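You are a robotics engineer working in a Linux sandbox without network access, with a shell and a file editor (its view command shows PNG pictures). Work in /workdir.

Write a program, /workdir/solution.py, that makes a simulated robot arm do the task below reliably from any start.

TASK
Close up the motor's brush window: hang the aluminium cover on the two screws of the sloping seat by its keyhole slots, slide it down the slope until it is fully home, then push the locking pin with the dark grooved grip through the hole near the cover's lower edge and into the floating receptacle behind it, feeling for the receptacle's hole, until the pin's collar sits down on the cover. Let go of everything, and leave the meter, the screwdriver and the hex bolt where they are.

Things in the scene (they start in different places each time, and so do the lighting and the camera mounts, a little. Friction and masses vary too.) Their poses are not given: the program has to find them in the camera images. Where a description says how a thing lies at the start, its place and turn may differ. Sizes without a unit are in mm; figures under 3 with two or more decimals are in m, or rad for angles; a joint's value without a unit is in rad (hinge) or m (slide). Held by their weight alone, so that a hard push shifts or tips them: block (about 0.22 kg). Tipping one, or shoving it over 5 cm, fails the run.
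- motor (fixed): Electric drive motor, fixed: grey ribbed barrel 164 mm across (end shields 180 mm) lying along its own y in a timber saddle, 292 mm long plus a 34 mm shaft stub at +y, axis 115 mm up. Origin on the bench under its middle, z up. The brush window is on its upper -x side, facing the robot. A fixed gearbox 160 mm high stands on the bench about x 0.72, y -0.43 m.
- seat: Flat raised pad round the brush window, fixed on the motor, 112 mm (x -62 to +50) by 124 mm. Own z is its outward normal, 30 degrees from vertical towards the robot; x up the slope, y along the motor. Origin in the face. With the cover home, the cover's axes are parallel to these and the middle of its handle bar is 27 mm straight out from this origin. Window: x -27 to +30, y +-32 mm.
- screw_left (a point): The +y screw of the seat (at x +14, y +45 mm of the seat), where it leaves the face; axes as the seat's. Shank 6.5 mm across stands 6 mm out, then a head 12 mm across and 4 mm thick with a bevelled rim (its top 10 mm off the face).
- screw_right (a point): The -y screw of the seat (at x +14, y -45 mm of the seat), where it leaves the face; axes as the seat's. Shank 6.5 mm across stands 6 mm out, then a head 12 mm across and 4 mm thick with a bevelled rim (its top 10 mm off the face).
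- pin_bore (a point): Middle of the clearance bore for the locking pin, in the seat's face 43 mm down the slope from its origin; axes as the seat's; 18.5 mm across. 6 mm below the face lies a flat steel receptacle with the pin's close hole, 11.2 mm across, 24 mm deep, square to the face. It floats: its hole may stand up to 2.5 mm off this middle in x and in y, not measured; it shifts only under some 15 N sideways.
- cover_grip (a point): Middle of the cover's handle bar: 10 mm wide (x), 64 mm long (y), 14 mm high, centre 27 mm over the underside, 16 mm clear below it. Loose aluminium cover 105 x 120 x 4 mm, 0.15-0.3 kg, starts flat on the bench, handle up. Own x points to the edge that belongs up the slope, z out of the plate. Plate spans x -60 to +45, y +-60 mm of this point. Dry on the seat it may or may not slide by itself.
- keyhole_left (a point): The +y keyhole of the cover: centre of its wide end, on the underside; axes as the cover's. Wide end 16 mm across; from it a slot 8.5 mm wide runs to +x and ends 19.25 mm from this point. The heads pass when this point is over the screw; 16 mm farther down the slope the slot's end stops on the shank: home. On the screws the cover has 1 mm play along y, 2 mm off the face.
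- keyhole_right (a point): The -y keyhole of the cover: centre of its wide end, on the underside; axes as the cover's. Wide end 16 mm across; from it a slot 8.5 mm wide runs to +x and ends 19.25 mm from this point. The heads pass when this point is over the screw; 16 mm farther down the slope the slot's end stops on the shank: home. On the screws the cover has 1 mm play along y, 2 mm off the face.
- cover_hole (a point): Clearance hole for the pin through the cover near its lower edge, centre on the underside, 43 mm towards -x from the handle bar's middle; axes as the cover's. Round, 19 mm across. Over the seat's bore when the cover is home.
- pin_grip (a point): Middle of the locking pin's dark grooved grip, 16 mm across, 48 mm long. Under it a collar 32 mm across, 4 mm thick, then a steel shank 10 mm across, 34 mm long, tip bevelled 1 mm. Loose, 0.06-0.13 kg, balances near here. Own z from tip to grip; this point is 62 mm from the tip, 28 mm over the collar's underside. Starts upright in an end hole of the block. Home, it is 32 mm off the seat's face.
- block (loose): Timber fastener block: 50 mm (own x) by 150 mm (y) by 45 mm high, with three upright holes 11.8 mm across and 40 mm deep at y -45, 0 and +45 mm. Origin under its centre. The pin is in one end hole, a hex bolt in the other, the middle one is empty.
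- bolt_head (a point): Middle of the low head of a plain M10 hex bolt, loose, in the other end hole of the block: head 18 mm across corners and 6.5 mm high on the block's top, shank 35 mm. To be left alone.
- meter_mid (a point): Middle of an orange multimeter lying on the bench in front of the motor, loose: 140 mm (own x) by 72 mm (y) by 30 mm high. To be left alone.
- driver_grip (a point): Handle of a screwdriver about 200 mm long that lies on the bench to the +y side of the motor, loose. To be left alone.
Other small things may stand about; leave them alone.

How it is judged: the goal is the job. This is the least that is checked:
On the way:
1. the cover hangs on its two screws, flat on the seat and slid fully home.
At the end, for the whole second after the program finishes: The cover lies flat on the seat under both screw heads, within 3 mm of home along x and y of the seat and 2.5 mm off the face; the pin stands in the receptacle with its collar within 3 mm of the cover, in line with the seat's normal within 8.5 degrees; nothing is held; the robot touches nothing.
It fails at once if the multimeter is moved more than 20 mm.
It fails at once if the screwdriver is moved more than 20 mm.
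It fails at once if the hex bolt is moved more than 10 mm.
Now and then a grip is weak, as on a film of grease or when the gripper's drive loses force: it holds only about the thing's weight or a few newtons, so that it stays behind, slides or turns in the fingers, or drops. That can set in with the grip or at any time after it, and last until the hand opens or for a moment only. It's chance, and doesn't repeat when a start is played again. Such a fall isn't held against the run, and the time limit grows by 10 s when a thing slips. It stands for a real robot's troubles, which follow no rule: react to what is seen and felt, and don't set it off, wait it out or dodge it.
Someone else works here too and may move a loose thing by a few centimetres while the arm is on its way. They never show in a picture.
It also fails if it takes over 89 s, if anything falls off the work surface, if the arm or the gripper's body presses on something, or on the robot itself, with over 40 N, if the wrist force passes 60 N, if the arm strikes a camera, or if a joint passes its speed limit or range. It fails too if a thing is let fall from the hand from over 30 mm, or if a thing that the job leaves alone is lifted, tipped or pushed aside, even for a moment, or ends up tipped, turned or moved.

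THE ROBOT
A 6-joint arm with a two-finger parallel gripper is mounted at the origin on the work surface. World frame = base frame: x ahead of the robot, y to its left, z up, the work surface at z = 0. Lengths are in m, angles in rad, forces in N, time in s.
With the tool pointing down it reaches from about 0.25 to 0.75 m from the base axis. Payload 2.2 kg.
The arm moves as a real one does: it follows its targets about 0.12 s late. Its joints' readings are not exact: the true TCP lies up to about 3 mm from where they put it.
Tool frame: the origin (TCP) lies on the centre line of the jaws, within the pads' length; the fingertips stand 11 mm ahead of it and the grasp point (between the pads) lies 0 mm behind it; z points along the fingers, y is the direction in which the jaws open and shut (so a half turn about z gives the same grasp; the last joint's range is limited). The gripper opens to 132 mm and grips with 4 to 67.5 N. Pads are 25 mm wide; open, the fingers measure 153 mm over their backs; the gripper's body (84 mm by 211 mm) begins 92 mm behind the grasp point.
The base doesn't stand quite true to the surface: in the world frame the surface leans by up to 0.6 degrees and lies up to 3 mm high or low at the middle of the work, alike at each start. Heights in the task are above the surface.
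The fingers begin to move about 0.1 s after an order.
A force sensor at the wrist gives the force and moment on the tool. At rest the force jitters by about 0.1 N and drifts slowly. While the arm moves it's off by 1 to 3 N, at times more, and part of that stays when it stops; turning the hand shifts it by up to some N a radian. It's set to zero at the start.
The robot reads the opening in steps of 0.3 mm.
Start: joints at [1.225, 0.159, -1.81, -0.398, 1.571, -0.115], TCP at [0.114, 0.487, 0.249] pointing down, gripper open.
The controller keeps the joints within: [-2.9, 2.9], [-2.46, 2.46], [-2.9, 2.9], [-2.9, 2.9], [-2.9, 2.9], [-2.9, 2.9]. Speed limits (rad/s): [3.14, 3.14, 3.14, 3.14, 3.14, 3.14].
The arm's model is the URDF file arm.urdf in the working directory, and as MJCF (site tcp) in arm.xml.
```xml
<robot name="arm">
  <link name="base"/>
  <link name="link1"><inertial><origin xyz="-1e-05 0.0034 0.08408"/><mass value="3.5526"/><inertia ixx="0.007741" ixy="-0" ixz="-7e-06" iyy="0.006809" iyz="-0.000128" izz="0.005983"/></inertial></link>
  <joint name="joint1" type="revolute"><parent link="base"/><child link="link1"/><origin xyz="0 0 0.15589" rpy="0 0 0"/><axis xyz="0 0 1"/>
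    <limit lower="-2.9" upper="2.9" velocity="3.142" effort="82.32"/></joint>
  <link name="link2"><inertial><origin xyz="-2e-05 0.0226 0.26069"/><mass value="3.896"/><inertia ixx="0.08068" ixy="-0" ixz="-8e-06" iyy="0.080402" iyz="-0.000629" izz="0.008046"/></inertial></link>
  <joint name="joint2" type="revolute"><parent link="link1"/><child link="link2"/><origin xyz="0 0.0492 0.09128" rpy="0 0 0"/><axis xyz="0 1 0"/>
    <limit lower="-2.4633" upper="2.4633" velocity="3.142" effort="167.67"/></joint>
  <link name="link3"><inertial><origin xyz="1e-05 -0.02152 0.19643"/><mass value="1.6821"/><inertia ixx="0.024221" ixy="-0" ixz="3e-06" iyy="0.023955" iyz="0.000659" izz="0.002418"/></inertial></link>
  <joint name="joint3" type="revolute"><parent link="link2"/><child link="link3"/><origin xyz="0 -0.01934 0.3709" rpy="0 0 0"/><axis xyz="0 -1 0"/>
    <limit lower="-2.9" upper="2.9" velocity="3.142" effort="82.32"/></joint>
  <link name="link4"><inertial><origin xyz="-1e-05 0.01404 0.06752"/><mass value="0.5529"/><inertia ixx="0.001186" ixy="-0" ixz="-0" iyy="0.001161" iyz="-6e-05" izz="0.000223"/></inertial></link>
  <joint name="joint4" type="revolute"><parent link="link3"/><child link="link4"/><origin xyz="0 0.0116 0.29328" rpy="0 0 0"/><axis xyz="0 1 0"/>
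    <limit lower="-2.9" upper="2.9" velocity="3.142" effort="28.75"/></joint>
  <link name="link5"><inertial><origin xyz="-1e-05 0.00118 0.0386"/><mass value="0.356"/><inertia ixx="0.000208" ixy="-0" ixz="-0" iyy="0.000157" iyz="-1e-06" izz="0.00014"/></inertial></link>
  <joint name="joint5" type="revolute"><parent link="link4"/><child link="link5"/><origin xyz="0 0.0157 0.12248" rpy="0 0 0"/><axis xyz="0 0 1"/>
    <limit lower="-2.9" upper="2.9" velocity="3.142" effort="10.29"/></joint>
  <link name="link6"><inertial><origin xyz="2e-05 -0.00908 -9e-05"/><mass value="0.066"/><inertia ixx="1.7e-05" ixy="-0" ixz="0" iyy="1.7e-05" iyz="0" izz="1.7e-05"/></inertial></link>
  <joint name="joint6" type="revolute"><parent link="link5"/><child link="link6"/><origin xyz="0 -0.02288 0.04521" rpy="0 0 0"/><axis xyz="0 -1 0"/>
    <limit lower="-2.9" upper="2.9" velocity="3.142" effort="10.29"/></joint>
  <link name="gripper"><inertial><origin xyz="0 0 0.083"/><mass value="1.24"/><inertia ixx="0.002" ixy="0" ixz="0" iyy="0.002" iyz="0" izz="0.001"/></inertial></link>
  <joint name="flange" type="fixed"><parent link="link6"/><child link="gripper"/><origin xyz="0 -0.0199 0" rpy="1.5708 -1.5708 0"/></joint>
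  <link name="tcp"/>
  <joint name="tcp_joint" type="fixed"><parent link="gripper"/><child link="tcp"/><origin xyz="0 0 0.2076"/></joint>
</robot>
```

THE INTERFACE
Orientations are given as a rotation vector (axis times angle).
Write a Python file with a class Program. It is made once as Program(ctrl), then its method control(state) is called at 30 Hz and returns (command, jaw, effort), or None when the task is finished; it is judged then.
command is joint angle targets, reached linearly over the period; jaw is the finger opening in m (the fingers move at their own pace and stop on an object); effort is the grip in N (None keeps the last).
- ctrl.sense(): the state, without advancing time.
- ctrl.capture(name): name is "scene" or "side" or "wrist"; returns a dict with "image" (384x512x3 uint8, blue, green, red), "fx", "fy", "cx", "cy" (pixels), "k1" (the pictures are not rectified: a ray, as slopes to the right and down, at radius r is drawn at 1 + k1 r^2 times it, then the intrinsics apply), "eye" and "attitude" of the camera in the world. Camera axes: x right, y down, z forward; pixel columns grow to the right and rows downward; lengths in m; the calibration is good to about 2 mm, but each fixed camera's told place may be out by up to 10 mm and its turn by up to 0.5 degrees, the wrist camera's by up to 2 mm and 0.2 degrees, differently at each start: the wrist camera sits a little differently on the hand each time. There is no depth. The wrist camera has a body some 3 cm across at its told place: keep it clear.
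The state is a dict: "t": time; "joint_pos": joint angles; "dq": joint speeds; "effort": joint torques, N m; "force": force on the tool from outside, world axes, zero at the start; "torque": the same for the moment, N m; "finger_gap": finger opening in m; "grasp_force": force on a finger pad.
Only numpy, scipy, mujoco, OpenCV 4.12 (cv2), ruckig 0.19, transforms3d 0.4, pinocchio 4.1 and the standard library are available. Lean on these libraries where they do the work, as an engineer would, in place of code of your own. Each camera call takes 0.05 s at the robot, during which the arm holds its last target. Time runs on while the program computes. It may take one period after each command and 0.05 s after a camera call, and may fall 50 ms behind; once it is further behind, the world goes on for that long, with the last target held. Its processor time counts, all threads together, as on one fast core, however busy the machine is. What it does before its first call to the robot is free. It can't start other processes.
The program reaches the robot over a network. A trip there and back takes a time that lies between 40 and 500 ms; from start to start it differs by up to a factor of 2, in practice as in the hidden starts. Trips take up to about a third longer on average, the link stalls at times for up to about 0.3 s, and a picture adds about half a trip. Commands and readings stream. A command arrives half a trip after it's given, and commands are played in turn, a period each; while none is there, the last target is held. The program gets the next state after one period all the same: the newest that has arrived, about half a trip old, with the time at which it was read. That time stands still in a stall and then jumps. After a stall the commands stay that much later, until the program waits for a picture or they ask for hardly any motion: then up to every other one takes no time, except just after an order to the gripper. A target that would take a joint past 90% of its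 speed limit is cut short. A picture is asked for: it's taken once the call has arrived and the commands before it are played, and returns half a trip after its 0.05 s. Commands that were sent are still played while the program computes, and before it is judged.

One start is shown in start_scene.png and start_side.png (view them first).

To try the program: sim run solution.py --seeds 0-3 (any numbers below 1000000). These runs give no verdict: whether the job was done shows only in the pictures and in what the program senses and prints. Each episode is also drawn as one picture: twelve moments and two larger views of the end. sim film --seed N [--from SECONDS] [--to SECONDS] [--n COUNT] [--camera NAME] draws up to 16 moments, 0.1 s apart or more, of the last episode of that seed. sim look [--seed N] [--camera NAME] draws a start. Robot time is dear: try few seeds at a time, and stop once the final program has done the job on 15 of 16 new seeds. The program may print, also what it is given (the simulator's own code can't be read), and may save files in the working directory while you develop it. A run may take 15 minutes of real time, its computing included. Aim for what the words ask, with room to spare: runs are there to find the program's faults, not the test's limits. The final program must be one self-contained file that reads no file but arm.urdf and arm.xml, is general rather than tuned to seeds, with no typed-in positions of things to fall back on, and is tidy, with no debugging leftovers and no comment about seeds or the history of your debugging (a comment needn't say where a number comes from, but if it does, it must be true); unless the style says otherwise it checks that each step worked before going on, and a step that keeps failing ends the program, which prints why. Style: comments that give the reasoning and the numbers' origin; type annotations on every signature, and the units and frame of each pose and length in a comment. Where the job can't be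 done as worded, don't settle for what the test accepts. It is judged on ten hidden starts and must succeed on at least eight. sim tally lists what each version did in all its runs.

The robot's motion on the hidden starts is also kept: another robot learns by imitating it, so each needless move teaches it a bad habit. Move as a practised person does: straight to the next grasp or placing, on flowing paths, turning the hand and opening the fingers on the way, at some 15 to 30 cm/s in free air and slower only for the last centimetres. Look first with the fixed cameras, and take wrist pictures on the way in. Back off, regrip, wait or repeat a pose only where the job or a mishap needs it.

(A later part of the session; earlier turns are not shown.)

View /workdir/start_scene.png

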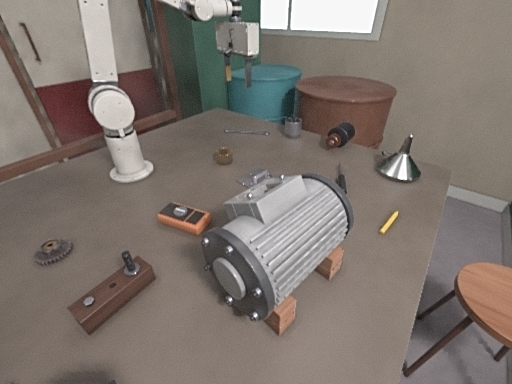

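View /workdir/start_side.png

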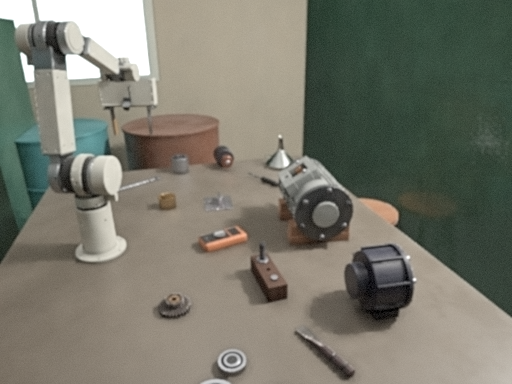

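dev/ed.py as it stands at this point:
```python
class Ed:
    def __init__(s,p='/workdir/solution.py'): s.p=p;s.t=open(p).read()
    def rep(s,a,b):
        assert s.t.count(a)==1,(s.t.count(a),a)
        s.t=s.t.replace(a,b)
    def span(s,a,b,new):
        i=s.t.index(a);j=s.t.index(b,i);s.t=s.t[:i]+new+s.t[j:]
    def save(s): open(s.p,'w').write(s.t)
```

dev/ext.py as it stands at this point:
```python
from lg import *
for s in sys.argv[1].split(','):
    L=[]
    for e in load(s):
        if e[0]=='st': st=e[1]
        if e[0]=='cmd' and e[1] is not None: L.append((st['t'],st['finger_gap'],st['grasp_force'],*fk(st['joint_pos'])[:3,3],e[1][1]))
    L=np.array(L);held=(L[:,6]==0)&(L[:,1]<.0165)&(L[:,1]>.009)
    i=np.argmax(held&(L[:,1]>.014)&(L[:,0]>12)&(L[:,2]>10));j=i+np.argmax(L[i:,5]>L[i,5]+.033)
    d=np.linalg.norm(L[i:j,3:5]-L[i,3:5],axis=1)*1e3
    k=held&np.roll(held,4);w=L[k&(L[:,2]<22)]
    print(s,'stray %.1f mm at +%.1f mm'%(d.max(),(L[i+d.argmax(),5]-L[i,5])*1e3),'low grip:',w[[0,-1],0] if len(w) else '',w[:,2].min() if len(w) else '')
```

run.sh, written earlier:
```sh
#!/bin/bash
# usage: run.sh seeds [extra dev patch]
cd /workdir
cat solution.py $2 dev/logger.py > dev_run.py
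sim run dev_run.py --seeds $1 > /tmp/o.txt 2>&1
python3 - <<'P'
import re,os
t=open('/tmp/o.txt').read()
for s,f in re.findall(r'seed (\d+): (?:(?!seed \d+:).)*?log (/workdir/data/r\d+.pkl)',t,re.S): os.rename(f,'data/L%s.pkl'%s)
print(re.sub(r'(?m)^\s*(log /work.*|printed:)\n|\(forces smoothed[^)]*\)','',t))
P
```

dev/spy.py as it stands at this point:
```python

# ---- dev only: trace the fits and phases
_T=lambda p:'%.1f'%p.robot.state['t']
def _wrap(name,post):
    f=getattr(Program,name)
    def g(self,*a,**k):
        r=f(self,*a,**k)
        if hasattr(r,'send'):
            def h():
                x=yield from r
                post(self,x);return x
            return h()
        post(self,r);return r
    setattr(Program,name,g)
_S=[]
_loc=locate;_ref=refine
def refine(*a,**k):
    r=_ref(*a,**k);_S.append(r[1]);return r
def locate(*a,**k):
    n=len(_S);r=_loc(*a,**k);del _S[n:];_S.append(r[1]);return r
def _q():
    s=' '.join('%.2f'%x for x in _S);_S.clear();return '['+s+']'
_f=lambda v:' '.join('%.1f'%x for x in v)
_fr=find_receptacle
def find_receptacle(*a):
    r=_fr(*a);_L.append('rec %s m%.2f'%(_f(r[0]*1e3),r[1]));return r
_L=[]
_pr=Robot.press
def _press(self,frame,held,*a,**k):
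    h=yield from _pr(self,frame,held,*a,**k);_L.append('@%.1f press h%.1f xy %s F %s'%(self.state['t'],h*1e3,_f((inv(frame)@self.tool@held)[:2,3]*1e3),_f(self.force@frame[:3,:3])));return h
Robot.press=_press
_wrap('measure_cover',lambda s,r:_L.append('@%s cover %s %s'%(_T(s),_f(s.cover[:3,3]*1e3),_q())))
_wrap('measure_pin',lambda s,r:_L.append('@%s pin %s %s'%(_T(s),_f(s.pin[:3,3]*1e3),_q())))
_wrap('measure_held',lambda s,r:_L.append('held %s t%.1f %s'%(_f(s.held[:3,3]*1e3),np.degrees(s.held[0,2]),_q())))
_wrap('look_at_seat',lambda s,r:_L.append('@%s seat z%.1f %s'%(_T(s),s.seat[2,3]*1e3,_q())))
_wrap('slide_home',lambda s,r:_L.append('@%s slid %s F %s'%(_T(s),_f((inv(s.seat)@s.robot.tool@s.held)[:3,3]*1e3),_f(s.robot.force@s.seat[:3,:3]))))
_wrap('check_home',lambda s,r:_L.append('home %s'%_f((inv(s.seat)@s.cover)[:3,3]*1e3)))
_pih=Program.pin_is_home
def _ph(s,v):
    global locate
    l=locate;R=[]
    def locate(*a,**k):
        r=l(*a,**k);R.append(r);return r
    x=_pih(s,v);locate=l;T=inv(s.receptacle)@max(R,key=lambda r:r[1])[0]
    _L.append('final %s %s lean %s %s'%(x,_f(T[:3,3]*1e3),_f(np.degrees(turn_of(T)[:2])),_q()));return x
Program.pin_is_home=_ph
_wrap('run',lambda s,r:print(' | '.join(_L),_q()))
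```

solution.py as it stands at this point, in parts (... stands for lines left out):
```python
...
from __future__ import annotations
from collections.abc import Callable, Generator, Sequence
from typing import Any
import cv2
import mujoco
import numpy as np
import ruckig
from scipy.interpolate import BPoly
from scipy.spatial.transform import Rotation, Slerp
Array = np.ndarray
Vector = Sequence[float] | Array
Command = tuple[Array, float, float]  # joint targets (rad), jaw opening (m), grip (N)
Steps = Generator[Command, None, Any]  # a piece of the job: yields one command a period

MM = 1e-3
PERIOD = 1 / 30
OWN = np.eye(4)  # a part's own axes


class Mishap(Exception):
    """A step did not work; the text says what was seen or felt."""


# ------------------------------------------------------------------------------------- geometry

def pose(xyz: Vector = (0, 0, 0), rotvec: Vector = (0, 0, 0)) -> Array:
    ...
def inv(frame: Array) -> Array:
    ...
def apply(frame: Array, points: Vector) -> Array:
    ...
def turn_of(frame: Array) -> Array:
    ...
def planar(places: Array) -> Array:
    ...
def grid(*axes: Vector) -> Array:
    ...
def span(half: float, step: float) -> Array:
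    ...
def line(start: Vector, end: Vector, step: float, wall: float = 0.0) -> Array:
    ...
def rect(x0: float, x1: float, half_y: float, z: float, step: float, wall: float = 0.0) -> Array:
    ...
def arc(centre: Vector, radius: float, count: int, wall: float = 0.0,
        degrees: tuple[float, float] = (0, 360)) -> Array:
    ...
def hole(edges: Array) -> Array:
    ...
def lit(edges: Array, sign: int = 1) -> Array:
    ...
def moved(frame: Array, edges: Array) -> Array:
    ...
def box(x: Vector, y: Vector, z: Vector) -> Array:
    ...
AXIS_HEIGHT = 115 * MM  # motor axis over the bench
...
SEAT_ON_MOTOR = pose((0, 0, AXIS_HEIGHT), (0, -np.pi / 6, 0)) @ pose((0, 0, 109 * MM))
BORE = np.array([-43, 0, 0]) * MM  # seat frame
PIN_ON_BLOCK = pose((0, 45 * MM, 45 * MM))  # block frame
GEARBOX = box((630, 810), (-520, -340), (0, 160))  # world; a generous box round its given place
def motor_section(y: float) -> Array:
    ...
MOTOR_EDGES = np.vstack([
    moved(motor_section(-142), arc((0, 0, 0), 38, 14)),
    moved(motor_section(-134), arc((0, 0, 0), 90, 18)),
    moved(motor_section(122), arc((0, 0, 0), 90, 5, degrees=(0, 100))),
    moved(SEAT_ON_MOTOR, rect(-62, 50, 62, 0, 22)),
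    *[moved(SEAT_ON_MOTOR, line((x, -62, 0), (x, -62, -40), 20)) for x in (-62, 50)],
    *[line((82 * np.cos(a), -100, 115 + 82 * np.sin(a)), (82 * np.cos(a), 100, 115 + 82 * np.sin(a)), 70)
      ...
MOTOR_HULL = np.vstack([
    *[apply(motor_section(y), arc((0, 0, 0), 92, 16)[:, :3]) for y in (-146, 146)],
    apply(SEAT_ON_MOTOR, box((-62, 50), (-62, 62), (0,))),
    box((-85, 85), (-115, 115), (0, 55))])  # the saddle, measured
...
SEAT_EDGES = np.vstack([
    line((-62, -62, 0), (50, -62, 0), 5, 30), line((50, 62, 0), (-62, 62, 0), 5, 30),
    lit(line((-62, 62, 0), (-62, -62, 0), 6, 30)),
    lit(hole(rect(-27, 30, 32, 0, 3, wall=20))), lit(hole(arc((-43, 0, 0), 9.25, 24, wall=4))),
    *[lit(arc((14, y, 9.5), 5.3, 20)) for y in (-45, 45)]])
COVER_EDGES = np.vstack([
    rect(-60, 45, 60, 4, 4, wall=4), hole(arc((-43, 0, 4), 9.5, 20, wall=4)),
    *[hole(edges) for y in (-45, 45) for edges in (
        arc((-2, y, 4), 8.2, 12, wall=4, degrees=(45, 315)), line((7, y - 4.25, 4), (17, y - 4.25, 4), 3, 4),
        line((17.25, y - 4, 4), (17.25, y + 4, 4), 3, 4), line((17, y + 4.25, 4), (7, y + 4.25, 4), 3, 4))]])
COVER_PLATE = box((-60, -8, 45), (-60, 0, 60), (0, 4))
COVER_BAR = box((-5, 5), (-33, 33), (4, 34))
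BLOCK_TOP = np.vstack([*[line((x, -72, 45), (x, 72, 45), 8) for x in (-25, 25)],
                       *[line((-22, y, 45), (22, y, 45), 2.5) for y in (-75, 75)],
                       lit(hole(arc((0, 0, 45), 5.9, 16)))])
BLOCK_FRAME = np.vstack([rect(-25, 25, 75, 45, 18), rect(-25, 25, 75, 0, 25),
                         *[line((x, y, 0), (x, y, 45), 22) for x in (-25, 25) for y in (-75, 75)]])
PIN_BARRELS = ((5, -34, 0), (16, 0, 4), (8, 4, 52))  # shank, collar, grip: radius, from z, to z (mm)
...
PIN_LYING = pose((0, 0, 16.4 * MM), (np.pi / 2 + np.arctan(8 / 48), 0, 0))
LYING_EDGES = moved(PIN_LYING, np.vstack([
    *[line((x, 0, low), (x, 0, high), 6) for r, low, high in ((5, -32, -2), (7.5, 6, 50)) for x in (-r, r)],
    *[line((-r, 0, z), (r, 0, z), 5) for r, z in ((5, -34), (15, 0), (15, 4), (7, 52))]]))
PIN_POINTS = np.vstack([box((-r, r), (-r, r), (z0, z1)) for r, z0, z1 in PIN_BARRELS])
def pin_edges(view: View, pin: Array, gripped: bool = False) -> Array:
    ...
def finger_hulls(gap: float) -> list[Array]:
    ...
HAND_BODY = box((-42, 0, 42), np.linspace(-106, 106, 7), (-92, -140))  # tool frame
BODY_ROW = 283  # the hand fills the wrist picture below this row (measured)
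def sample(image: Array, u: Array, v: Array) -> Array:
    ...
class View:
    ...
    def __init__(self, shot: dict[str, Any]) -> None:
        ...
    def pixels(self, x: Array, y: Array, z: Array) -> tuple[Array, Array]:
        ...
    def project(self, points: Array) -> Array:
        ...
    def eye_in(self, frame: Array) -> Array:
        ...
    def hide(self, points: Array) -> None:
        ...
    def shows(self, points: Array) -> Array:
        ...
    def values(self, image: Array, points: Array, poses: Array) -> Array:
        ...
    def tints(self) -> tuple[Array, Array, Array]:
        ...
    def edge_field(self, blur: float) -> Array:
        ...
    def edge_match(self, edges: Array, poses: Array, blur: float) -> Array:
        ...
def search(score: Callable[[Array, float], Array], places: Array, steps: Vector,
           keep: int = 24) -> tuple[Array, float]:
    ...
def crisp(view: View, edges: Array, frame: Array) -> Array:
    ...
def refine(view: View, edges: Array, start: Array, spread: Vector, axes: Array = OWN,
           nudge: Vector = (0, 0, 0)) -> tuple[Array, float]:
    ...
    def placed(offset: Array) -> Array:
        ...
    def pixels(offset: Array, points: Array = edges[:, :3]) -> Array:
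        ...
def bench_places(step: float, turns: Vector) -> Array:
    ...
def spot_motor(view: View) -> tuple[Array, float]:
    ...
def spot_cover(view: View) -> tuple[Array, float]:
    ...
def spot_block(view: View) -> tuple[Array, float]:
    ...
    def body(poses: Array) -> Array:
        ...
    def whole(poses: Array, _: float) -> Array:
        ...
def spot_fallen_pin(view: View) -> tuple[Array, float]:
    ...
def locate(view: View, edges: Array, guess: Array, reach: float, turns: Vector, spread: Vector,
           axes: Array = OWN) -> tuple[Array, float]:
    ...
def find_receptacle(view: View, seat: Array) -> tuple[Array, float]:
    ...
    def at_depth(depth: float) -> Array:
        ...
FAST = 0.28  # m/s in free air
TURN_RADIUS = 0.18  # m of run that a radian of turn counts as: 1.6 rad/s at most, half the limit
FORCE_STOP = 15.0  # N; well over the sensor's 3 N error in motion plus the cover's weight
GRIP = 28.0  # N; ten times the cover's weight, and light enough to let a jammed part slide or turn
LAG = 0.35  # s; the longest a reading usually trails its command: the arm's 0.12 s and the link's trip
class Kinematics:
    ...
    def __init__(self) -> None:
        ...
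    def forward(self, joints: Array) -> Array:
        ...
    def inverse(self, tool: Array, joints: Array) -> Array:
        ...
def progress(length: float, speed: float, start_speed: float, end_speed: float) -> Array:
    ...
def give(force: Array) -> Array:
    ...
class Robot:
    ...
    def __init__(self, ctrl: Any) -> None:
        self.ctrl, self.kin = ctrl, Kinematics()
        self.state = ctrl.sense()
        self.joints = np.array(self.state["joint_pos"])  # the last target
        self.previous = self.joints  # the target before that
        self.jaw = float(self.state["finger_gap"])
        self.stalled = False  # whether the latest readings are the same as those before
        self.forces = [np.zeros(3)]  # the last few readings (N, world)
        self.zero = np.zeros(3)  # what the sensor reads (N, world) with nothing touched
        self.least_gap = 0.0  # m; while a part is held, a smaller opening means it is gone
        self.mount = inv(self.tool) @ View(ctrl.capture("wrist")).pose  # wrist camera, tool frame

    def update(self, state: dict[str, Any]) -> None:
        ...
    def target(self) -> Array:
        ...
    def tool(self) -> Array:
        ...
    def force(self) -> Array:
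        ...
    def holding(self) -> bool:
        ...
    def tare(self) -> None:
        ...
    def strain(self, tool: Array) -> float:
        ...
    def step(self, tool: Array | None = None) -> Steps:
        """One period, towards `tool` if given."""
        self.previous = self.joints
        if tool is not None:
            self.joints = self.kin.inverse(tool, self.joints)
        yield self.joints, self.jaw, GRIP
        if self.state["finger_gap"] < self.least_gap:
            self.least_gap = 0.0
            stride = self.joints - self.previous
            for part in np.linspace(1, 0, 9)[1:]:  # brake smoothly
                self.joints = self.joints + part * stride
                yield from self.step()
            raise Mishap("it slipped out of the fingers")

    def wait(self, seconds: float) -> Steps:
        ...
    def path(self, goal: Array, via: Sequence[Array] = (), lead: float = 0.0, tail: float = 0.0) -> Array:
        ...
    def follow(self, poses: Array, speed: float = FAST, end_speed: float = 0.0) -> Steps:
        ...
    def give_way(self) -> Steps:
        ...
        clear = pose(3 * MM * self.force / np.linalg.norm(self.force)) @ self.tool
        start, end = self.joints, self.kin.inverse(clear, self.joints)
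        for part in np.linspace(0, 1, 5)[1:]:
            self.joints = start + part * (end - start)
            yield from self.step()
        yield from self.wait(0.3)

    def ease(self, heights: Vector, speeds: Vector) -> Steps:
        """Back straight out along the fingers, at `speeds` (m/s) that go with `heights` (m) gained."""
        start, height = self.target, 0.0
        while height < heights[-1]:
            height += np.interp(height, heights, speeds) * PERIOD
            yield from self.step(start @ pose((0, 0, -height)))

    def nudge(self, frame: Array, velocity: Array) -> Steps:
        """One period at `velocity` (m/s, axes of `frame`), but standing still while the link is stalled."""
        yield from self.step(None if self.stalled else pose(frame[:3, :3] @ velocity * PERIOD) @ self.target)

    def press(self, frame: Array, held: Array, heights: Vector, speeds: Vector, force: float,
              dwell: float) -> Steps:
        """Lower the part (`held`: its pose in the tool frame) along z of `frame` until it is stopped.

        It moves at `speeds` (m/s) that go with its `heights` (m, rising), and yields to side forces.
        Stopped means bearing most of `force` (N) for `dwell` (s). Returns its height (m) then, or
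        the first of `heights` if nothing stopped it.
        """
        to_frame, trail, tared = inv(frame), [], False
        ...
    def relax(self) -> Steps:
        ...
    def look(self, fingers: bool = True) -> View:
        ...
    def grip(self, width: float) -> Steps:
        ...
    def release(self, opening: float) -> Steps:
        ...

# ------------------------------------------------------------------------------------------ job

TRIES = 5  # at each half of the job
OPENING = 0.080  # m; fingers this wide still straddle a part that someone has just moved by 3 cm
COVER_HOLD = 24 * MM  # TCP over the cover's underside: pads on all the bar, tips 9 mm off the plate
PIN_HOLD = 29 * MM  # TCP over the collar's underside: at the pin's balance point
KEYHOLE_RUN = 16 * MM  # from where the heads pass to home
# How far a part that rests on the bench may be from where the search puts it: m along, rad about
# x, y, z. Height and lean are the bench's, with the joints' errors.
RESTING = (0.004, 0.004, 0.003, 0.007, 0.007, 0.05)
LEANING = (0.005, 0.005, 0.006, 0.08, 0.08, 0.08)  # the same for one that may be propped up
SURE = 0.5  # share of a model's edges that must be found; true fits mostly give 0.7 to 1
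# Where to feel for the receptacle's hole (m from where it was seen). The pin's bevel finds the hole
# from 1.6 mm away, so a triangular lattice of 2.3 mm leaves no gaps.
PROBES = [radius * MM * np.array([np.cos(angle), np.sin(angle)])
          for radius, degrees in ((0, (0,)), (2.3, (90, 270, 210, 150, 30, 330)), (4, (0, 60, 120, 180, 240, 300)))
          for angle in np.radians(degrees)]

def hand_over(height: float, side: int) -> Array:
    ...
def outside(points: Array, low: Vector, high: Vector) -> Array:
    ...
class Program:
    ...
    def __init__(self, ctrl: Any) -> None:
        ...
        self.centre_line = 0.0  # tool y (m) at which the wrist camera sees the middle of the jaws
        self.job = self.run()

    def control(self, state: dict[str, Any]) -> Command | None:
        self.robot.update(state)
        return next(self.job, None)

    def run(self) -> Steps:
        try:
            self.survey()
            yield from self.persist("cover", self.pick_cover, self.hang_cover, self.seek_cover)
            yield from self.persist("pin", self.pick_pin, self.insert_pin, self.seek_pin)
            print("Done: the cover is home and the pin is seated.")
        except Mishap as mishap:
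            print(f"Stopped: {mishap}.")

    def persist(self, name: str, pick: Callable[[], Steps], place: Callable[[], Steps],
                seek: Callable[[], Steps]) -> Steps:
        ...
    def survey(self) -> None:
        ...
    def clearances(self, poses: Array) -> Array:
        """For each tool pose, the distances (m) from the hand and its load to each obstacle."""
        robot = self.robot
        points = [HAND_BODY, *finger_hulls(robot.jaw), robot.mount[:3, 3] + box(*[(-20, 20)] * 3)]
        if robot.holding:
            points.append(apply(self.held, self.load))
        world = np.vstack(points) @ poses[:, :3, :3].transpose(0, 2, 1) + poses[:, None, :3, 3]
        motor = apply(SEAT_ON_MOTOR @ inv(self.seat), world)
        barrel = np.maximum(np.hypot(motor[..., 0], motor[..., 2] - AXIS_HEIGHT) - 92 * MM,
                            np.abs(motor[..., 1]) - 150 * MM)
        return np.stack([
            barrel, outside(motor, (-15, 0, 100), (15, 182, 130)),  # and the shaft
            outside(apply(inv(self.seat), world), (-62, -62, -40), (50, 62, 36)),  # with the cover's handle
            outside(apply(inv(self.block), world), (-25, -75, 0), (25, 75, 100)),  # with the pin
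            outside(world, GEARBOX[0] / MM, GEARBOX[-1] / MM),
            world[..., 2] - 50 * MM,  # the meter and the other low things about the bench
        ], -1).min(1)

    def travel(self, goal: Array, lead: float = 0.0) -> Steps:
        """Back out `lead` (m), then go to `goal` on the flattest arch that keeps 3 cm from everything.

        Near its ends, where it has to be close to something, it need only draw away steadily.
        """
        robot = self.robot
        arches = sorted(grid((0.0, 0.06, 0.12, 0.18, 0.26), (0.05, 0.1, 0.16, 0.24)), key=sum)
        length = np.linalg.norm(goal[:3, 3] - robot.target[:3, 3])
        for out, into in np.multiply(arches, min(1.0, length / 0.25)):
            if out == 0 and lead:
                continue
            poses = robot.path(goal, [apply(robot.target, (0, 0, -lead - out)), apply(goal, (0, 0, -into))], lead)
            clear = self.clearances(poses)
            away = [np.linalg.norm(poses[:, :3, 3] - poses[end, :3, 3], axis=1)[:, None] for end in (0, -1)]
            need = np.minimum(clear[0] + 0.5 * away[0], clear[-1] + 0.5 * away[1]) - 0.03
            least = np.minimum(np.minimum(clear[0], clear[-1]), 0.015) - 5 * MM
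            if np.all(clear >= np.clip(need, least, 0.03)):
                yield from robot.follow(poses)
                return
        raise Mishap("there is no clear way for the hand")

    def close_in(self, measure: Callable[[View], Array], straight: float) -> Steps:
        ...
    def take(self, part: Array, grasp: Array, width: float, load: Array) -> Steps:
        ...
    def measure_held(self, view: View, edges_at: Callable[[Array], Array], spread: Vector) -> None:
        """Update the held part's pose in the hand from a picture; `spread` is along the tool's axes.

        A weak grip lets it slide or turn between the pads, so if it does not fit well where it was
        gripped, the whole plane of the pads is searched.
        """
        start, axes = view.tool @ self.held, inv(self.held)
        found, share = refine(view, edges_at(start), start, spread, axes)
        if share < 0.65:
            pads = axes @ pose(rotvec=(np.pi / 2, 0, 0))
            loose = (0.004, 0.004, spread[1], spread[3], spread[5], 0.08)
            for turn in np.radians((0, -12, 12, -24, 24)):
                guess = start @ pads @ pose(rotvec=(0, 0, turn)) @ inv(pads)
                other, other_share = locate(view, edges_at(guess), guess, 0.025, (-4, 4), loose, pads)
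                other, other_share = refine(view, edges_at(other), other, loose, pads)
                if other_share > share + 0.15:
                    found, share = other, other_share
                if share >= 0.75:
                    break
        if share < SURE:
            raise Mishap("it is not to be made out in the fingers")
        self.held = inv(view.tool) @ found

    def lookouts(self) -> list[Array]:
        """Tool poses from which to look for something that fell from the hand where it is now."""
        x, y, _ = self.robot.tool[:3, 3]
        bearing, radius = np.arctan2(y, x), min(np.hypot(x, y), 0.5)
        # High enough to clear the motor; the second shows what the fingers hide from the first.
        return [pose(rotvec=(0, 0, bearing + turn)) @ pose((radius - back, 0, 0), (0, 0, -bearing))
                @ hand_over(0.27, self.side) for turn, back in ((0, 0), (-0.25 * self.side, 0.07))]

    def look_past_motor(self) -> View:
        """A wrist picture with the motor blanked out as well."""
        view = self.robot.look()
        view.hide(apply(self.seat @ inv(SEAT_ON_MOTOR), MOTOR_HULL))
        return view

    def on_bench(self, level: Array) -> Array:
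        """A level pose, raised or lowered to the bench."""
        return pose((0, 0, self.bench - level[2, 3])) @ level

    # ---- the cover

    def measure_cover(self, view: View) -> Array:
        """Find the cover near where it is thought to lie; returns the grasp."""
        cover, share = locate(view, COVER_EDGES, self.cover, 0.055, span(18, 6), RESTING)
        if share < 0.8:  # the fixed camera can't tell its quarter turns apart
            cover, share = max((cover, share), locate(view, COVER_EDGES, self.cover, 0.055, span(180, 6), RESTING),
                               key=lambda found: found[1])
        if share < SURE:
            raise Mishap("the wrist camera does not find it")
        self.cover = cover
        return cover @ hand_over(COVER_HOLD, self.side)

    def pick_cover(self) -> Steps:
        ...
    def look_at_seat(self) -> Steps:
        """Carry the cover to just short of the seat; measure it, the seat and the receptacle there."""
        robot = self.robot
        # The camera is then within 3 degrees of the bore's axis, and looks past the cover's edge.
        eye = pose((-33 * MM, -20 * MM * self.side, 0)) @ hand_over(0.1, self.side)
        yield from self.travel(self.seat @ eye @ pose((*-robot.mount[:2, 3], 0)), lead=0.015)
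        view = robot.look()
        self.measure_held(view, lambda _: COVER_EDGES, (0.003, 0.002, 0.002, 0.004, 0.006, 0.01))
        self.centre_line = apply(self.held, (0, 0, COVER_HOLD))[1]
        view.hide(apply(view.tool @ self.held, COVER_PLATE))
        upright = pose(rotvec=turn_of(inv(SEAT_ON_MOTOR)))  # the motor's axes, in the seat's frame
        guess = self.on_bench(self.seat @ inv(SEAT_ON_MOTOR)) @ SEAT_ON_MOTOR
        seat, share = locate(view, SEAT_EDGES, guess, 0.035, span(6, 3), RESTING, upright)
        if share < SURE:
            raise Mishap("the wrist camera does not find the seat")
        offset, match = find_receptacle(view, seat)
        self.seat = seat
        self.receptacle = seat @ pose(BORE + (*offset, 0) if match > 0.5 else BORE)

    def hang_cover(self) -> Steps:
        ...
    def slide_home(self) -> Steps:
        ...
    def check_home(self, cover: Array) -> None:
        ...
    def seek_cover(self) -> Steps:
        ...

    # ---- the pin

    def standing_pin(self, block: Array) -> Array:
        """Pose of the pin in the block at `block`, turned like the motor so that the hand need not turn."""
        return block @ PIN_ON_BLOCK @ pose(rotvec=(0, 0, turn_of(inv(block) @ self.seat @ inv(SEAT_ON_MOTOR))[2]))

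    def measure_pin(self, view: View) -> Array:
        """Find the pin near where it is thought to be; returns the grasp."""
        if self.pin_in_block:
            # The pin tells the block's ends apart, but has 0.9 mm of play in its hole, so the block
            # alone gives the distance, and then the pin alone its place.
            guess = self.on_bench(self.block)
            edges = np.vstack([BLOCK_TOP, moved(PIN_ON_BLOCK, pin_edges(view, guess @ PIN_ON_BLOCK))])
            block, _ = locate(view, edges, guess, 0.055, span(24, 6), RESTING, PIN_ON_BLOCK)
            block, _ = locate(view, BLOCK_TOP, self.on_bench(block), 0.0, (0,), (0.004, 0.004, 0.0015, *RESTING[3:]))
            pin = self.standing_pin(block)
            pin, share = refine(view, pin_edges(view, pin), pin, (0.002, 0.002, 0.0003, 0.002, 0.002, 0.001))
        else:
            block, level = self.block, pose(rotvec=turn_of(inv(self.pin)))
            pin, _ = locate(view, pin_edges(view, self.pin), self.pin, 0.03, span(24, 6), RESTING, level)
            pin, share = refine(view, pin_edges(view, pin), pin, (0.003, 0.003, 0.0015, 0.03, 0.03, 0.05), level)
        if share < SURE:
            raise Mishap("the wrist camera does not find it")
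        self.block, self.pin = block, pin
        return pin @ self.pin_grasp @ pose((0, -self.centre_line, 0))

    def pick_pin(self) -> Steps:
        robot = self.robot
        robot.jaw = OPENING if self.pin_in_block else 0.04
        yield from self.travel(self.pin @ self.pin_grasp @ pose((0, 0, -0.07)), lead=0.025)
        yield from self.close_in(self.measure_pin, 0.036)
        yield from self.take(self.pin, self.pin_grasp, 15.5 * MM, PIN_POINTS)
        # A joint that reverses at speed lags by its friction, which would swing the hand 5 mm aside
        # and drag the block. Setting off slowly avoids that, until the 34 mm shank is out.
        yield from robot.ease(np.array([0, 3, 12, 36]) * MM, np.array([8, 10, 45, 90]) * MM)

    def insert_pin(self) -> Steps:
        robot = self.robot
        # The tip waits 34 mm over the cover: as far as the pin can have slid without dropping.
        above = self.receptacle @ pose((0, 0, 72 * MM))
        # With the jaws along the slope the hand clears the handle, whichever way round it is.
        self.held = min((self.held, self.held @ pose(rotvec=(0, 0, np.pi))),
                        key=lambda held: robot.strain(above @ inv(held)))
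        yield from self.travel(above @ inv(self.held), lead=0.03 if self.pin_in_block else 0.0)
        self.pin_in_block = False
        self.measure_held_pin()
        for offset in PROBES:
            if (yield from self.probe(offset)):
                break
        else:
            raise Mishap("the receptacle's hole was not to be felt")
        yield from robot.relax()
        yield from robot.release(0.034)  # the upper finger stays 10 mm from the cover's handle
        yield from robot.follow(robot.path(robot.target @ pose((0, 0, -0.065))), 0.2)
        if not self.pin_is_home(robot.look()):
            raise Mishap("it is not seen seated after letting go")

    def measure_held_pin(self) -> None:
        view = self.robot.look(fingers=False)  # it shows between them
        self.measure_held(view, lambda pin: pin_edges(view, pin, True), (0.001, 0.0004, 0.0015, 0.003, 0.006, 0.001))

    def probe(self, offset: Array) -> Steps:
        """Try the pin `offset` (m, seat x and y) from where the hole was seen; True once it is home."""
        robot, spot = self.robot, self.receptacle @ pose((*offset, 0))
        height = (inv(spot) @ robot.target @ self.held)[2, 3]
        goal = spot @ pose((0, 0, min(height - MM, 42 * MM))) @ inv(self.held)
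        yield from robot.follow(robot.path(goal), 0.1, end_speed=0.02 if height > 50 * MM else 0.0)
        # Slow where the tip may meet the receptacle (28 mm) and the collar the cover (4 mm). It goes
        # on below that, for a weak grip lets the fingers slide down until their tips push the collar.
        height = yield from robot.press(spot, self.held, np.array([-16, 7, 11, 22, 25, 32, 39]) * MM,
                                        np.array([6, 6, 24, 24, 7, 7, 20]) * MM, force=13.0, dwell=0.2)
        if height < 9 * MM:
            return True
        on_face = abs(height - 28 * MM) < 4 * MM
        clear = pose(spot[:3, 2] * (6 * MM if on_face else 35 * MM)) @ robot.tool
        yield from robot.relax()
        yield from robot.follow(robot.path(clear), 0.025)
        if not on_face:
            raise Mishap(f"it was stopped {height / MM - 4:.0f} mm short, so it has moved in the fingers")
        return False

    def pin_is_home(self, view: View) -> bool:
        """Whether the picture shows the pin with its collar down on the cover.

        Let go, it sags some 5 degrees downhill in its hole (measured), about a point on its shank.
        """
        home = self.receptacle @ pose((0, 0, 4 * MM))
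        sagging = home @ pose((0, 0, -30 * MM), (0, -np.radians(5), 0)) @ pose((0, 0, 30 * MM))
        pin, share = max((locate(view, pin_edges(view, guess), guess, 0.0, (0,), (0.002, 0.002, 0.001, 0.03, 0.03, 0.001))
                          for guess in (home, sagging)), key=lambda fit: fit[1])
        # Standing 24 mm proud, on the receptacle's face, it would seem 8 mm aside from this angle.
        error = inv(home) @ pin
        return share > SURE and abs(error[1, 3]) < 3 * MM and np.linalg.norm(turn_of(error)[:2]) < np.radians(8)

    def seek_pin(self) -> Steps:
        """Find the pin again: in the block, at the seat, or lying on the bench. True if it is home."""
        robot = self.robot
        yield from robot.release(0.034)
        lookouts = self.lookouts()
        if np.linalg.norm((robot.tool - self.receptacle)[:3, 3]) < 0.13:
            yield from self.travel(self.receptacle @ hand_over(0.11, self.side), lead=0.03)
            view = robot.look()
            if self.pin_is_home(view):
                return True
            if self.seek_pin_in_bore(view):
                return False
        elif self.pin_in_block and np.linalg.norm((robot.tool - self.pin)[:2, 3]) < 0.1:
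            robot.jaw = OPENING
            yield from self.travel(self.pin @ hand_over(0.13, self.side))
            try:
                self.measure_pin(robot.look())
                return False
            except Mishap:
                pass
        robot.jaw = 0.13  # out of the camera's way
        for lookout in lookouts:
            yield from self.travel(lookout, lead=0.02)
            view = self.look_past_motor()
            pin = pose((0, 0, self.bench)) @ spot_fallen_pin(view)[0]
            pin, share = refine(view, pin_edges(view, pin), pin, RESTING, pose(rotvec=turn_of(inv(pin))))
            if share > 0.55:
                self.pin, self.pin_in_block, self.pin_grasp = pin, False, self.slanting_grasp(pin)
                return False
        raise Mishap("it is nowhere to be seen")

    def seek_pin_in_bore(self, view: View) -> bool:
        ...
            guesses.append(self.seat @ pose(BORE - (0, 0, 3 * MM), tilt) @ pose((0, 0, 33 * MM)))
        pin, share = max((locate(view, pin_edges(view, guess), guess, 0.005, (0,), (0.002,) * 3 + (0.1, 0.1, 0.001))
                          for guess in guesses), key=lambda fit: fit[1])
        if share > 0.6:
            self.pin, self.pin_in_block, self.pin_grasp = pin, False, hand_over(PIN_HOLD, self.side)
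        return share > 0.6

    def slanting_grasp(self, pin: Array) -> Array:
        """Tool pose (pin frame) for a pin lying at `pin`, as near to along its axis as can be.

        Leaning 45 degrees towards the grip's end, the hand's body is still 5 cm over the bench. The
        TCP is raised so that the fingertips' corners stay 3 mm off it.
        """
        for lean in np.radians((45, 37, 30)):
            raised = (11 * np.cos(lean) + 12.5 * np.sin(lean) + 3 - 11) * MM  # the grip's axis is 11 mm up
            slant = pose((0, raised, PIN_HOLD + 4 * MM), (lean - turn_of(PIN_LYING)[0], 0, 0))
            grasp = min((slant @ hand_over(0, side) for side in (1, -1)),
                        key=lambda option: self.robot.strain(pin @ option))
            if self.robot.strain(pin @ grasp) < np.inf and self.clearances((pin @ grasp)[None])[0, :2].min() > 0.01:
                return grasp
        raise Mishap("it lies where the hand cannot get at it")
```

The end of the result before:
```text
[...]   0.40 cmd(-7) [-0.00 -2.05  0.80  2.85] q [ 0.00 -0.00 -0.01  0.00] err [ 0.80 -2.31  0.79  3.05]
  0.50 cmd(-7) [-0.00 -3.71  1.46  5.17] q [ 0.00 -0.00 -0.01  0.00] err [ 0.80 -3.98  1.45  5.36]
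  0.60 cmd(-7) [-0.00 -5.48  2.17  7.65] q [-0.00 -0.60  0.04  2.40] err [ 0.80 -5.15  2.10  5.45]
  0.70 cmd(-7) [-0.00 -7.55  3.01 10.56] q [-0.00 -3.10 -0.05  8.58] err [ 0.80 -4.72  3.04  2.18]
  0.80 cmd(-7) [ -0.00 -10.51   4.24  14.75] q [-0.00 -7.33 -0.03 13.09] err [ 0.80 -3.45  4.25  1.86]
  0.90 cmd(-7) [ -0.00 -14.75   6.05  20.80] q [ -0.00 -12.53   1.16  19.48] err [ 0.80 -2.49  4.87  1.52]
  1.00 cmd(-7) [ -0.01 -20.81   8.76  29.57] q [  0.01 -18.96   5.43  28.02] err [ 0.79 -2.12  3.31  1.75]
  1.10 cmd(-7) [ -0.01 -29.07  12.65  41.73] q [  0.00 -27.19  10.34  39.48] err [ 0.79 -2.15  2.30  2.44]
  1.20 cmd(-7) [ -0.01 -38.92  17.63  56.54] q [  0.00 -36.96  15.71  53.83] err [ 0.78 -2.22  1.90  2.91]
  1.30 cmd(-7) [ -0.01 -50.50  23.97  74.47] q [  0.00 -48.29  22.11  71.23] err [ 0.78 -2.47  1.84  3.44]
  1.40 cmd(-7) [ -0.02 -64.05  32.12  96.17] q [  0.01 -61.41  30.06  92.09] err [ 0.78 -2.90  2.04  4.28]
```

```bash
cd /workdir/dev; python3 - <<'E'
from ed import *
e=Ed()
e.span("    def ease(","    def nudge(",'''    def ease(self, heights: Vector, speeds: Vector) -> Steps:
        """Back straight out along the fingers, at `speeds` (m/s) that go with `heights` (m) gained.

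        A joint that reverses sticks until its target is 5 mrad ahead (measured). The slowest would
        start last and swing the hand 3 mm aside, so each is given that much of a head start, which
        fades as its servo takes over.
        """
        start, height = self.target, 0.0
        rates = self.kin.inverse(start @ pose((0, 0, -5 * MM)), self.joints) - self.joints
        self.head_start = 0.005 * np.clip(8 * rates / np.abs(rates).max(), -1, 1)
        while height < heights[-1]:
            height += np.interp(height, heights, speeds) * PERIOD
            yield from self.step(start @ pose((0, 0, -height)))

''')
e.rep("        yield self.joints, self.jaw, GRIP\n","        yield self.joints + self.head_start, self.jaw, GRIP\n        self.head_start = 0.88 * self.head_start\n")
e.rep("  # the target before that\n","  # the target before that\n        self.head_start = np.zeros(6)  # rad added to the target; see `ease`\n")
e.rep('''        # A joint that reverses at speed lags by its friction, which would swing the hand 5 mm aside
        # and drag the block. Setting off slowly avoids that, until the 34 mm shank is out.
''','''        # Gently until the 34 mm shank is out, so as not to drag the block and its bolt.
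''')
e.rep("np.array([8, 10, 45, 90])","np.array([10, 14, 45, 90])")
e.rep('''        length = np.linalg.norm(goal[:3, 3] - robot.target[:3, 3])
''','''        length = np.linalg.norm(goal[:3, 3] - robot.target[:3, 3])
        if length < 0.05:  # only a correction, in the free air over a part
            yield from robot.follow(robot.path(goal))
            return
''')
e.rep('''        if share < SURE:
            raise Mishap("it is not to be made out in the fingers")''','''        if share < 0.35:  # lower than elsewhere: the pads shade it, and the fingers' gap vouches for it
            raise Mishap("it is not to be made out in the fingers")''')
e.span("    def measure_pin(","    def pick_pin(",'''    def fit_standing_pin(self, view: View, guess: Array) -> tuple[Array, Array, float]:
        """Poses of the block, near `guess`, and of the pin in it; and how well the pin agrees.

        The pin helps to find the block, but has 0.9 mm of play in its hole. So the block alone then
        gives the distance, and the pin alone its place.
        """
        edges = np.vstack([BLOCK_TOP, moved(PIN_ON_BLOCK, pin_edges(view, guess @ PIN_ON_BLOCK))])
        block, _ = locate(view, edges, self.on_bench(guess), 0.055, span(24, 6), RESTING, PIN_ON_BLOCK)
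        block, _ = locate(view, BLOCK_TOP, self.on_bench(block), 0.0, (0,), (0.004, 0.004, 0.0015, *RESTING[3:]))
        pin = self.standing_pin(block)
        return block, *refine(view, pin_edges(view, pin), pin, (0.002, 0.002, 0.0003, 0.002, 0.002, 0.001))

    def measure_pin(self, view: View) -> Array:
        """Find the pin near where it is thought to be; returns the grasp."""
        if self.pin_in_block:
            block, pin, share = self.fit_standing_pin(view, self.block)
            if share < SURE:  # perhaps it is in the other end
                block, pin, share = self.fit_standing_pin(view, self.block @ HALF_TURN)
        else:
            block, level = self.block, pose(rotvec=turn_of(inv(self.pin)))
            pin, _ = locate(view, pin_edges(view, self.pin), self.pin, 0.03, span(24, 6), RESTING, level)
            pin, share = refine(view, pin_edges(view, pin), pin, (0.003, 0.003, 0.0015, 0.03, 0.03, 0.05), level)
        if share < SURE:
            raise Mishap("the wrist camera does not find it")
        self.block, self.pin = block, pin
        return pin @ self.pin_grasp @ pose((0, -self.centre_line, 0))

''')
e.rep("self.held @ pose(rotvec=(0, 0, np.pi))","self.held @ HALF_TURN")
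e.rep("OWN = np.eye(4)  # a part's own axes\n","OWN = np.eye(4)  # a part's own axes\nHALF_TURN = np.diag([-1.0, -1.0, 1.0, 1.0])  # about z\n")
e.rep("SURE = 0.5  # share of a model's edges that must be found; true fits mostly give 0.7 to 1","SURE = 0.55  # share of a model's edges that must be found; true fits mostly give 0.7 to 1")
e.rep('''        self.measure_held_pin()
''','''        view = robot.look(fingers=False)  # the pin shows between them
        self.measure_held(view, lambda pin: pin_edges(view, pin, True), (0.001, 0.0004, 0.0015, 0.003, 0.006, 0.001))
''')
e.span("    def measure_held_pin","    def probe(","")
e.rep('''        if not self.pin_is_home(robot.look()):
''','''        self.pin, share, home = self.fit_pin_at_seat(robot.look())
        if not home or share < 0.4:  # it was felt to seat, and the collar is hard to tell from the cover
''')
e.span("    def pin_is_home(","    def slanting_grasp(",'''    def fit_pin_at_seat(self, view: View) -> tuple[Array, float, bool]:
        """The pose of the pin in the bore that fits a picture best, the agreement, and if that is home."""
        def best(guesses: list[Array], spread: Vector) -> tuple[Array, float]:
            return max((locate(view, pin_edges(view, guess), guess, 0.0, (0,), spread) for guess in guesses),
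                       key=lambda fit: fit[1])

        # Let go, it sags 5 or 6 degrees downhill in its hole (measured), pivoting near its tip.
        home = self.receptacle @ pose((0, 0, 4 * MM))
        sagging = home @ pose((0, 0, -30 * MM), (0, -np.radians(5.5), 0)) @ pose((0, 0, 30 * MM))
        pin, share = best([home, sagging], (0.002, 0.002, 0.001, 0.03, 0.03, 0.001))
        # From the wrist's angle, each 3 mm that it stood proud would show as 1 mm along y.
        if abs((inv(home) @ pin)[1, 3]) > 3 * MM:
            share = 0.0
        if share < 0.6:
            # Stuck part of the way in, or leaning downhill in the bore with its tip on the receptacle.
            guesses = [sagging @ pose((0, 0, height * MM)) for height in (10, 20)]
            for lean, towards in grid((0.2, 0.4, 0.6), np.radians(span(40, 20))):
                tilt = lean * np.array([np.sin(towards), -np.cos(towards), 0])
                guesses.append(self.seat @ pose(BORE - (0, 0, 3 * MM), tilt) @ pose((0, 0, 33 * MM)))
            other, other_share = best(guesses, (0.002, 0.002, 0.002, 0.1, 0.1, 0.001))
            if other_share > share + 0.15:
                return other, other_share, False
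        return pin, share, True

    def seek_pin(self) -> Steps:
        """Find the pin again: in the block, at the seat, or lying on the bench. True if it is home."""
        robot = self.robot
        yield from robot.release(0.034)
        lookouts = self.lookouts()
        if np.linalg.norm((robot.tool - self.receptacle)[:3, 3]) < 0.13:
            yield from self.travel(self.receptacle @ hand_over(0.11, self.side), lead=0.03)
            pin, share, home = self.fit_pin_at_seat(robot.look())
            if share > SURE:
                self.pin, self.pin_in_block, self.pin_grasp = pin, False, hand_over(PIN_HOLD, self.side)
                return home
        elif self.pin_in_block and np.linalg.norm((robot.tool - self.pin)[:2, 3]) < 0.1:
            robot.jaw = OPENING
            yield from self.travel(self.pin @ self.pin_grasp @ pose((0, 0, -PIN_LOOK)))
            if self.fit_standing_pin(robot.look(), self.block)[2] > SURE:
                return False
        for lookout in lookouts:
            yield from self.travel(lookout, lead=0.02)
            yield from robot.release(0.13)  # out of the camera's way
            view = robot.look()
            view.hide(apply(self.motor, MOTOR_HULL))
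            pin = pose((0, 0, self.bench)) @ spot_fallen_pin(view)[0]
            pin, share = refine(view, pin_edges(view, pin), pin, RESTING, pose(rotvec=turn_of(inv(pin))))
            if share > 0.6:
                self.pin, self.pin_in_block, self.pin_grasp = pin, False, self.slanting_grasp(pin)
                return False
        raise Mishap("it is nowhere to be seen")

''')
e.rep("            yield from robot.release(0.13)  # out of the camera's way\n","")
e.rep("        for lookout in lookouts:\n","        for lookout in lookouts:\n            robot.jaw = OPENING\n")
e.span("    def look_past_motor(","    def on_bench(","")
e.rep("self.pin_grasp @ pose((0, 0, -0.07))","self.pin_grasp @ pose((0, 0, -PIN_LOOK))")
e.rep("KEYHOLE_RUN =","PIN_LOOK = 70 * MM  # look from this far short of that: the fingertips are 36 mm over the pin's top\nKEYHOLE_RUN =")
e.t=e.t.replace("self.seat @ inv(SEAT_ON_MOTOR)","self.motor").replace("apply(SEAT_ON_MOTOR @ inv(self.seat), world)","apply(inv(self.motor), world)")
e.rep("    def run(self)",'''    @property
    def motor(self) -> Array:
        return self.seat @ inv(SEAT_ON_MOTOR)

    def run(self)''')
e.save()
t=open('spy.py').read()
a=t.index("_pih=");b=t.index("_wrap('run'")
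t=t[:a]+"_wrap('fit_pin_at_seat',lambda s,r:_L.append('final %s %s lean %s %s'%(r[2],_f((inv(s.receptacle)@r[0])[:3,3]*1e3),_f(np.degrees(turn_of(inv(s.receptacle)@r[0])[:2])),_q())))\n"+t[b:]
open('spy.py','w').write(t)
E
cat > fault.py <<'E'
# ---- dev only: inject faults. FAULT=(what, delay after grip [s]) or ('bias', dx, dy)
import json
_F=json.load(open('/workdir/dev/fault.json'))
if _F[0]=='bias':
    _fr2=find_receptacle
    def find_receptacle(*a):
        r=_fr2(*a);return r[0]+np.array(_F[1:])*1e-3,r[1]
else:
    _ct=Program.control
    def _control(s,st):
        r=_ct(s,st)
        if r is None: return r
        mine=s.robot.holding and (s.load is PIN_POINTS)==(_F[0]=='pin') and len(s.load)
        if mine and not hasattr(s,'_t0'): s._t0=st['t']
        if hasattr(s,'_t0') and 0<st['t']-s._t0-_F[1]<.3: return r[0],.03 if _F[0]=='pin' else .02,r[2]
        return r
    Program.control=_control
E
cat spy.py fault.py > spyf.py; cd ..
echo '["pin",2.0]' > dev/fault.json; dev/run.sh 17,18 dev/spyf.py
echo '["bias",2.2,-1.8]' > dev/fault.json; dev/run.sh 19 dev/spyf.py; cd dev; python3 ext.py 17,18,19
```

```text
seed 17: ran (30.49 s, 0.34 s of it while the program computed)
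  peaks : {'wrist_N': 22.59, 'joint_speed': 0.35}
    17.7 s, pin: it slipped out of the fingers
    Done: the cover is home and the pin is seated.
    @3.5 cover 440.4 264.8 2.4 [0.97] | @4.5 cover 440.6 265.0 3.0 [0.95] | held -0.4 -1.7 23.7 t-0.1 [0.87] | rec 2.3 0.5 m0.74 | @7.1 seat z211.7 [0.69] | @10.6 press h0.2 xy 16.6 -0.1 F -1.0 0.2 4.8 | @12.0 slid 0.1 1.5 0.9 F 6.7 -2.7 -1.3 | held 0.0 -1.7 22.9 t-0.2 [0.96] | home 0.1 1.2 2.1 | @14.5 pin 447.4 -329.5 47.7 [0.92 0.94 0.92] | @15.6 pin 447.8 -329.6 47.9 [0.86 0.69 0.96] | @18.6 pin 446.5 -329.4 48.0 [0.89 0.85 0.94 0.90 0.87 0.94] | @19.7 pin 446.8 -329.5 47.9 [0.86 0.71 0.97] | held 1.1 -1.4 29.0 t0.0 [0.97] | @27.9 press h3.9 xy 1.6 -0.1 F -8.5 0.9 21.4 | final True -2.9 0.2 3.9 lean -0.5 -5.6 [0.68 0.74] []
seed 18: ran (32.38 s, 0.51 s of it while the program computed)
  peaks : {'wrist_N': 10.69, 'joint_speed': 0.66}; upsets: ['cover was moved 35 mm at 2.7 s']
    20.1 s, pin: it slipped out of the fingers
    24.1 s, pin: it is nowhere to be seen
    26.4 s, pin: it is nowhere to be seen
    28.6 s, pin: it is nowhere to be seen
    30.8 s, pin: it is nowhere to be seen
    Stopped: 5 tries with the pin failed; in the last, it is nowhere to be seen.
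    @3.6 cover 468.5 322.5 1.4 [0.95] | @4.8 cover 468.1 322.7 2.1 [0.93] | held -0.5 -0.5 23.4 t-0.1 [0.90] | rec 1.8 -0.2 m0.91 | @7.5 seat z211.7 [0.69] | @10.8 press h-0.6 xy 16.5 0.2 F -1.3 0.3 3.9 | @12.4 slid -0.7 -0.7 -0.2 F 6.5 7.4 -0.9 | held -0.5 -0.7 22.6 t-0.2 [0.94] | home -0.7 -0.7 0.9 | @15.2 pin 389.4 -373.2 46.8 [0.74 0.57 0.84] | @16.4 pin 389.5 -373.1 47.5 [0.89 0.82 0.93] | final False 1.9 -7.8 30.3 lean 8.1 -10.0 [0.40 0.31 0.41 0.43 0.28 0.29 0.27 0.32 0.43 0.30 0.30 0.33 0.34 0.24 0.37 0.23 0.21 0.20 0.24] [0.44 0.40 0.49 0.43 0.52 0.57 0.57 0.55]
seed 17 drawn, picture: /workdir/pics/film_44_17.png
seed 18 drawn, picture: /workdir/pics/film_44_18.png
2 run

seed 19: ran (32.3 s, 0.24 s of it while the program computed)
  peaks : {'wrist_N': 24.91, 'joint_speed': 0.36}
    17.7 s, pin: it slipped out of the fingers
    Done: the cover is home and the pin is seated.
    @3.7 cover 474.9 275.5 0.7 [0.98] | @4.7 cover 474.7 276.0 0.9 [0.94] | held -0.7 -2.1 23.6 t-0.1 [0.79] | rec -2.8 -1.8 m0.83 | @7.3 seat z211.2 [0.71] | @10.4 press h-0.1 xy 16.6 0.1 F -0.8 -0.3 4.4 | @12.1 slid -0.4 -0.5 -1.6 F 6.1 0.2 -0.8 | held -0.9 -2.2 21.8 t-0.2 [0.87] | home -0.4 -0.3 0.4 | @14.4 pin 477.6 -208.6 46.1 [0.74 0.60 0.86] | @15.5 pin 478.0 -208.5 46.6 [0.82 0.73 0.95] | @18.4 pin 477.2 -208.3 46.2 [0.80 0.60 0.95 0.77 0.59 0.94] | @19.5 pin 477.4 -208.3 46.4 [0.84 0.68 0.97] | held 0.1 -2.2 28.9 t-0.1 [0.94] | @25.6 press h27.2 xy 2.3 0.5 F -3.6 -0.4 14.1 | @29.7 press h3.6 xy 0.3 0.2 F -13.2 -2.2 20.7 | final True -4.5 2.1 3.9 lean -0.8 -5.9 [0.68 0.69] []
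seed 19 drawn, picture: /workdir/pics/film_45_19.png
1 run

17 stray 1.5 mm at +2.6 mm low grip: [16.39 17.43] 0.15248547076623709
18 stray 1.4 mm at +3.0 mm low grip:  
19 stray 1.5 mm at +1.9 mm low grip: [16.34 17.38] 5.005025630816817
```

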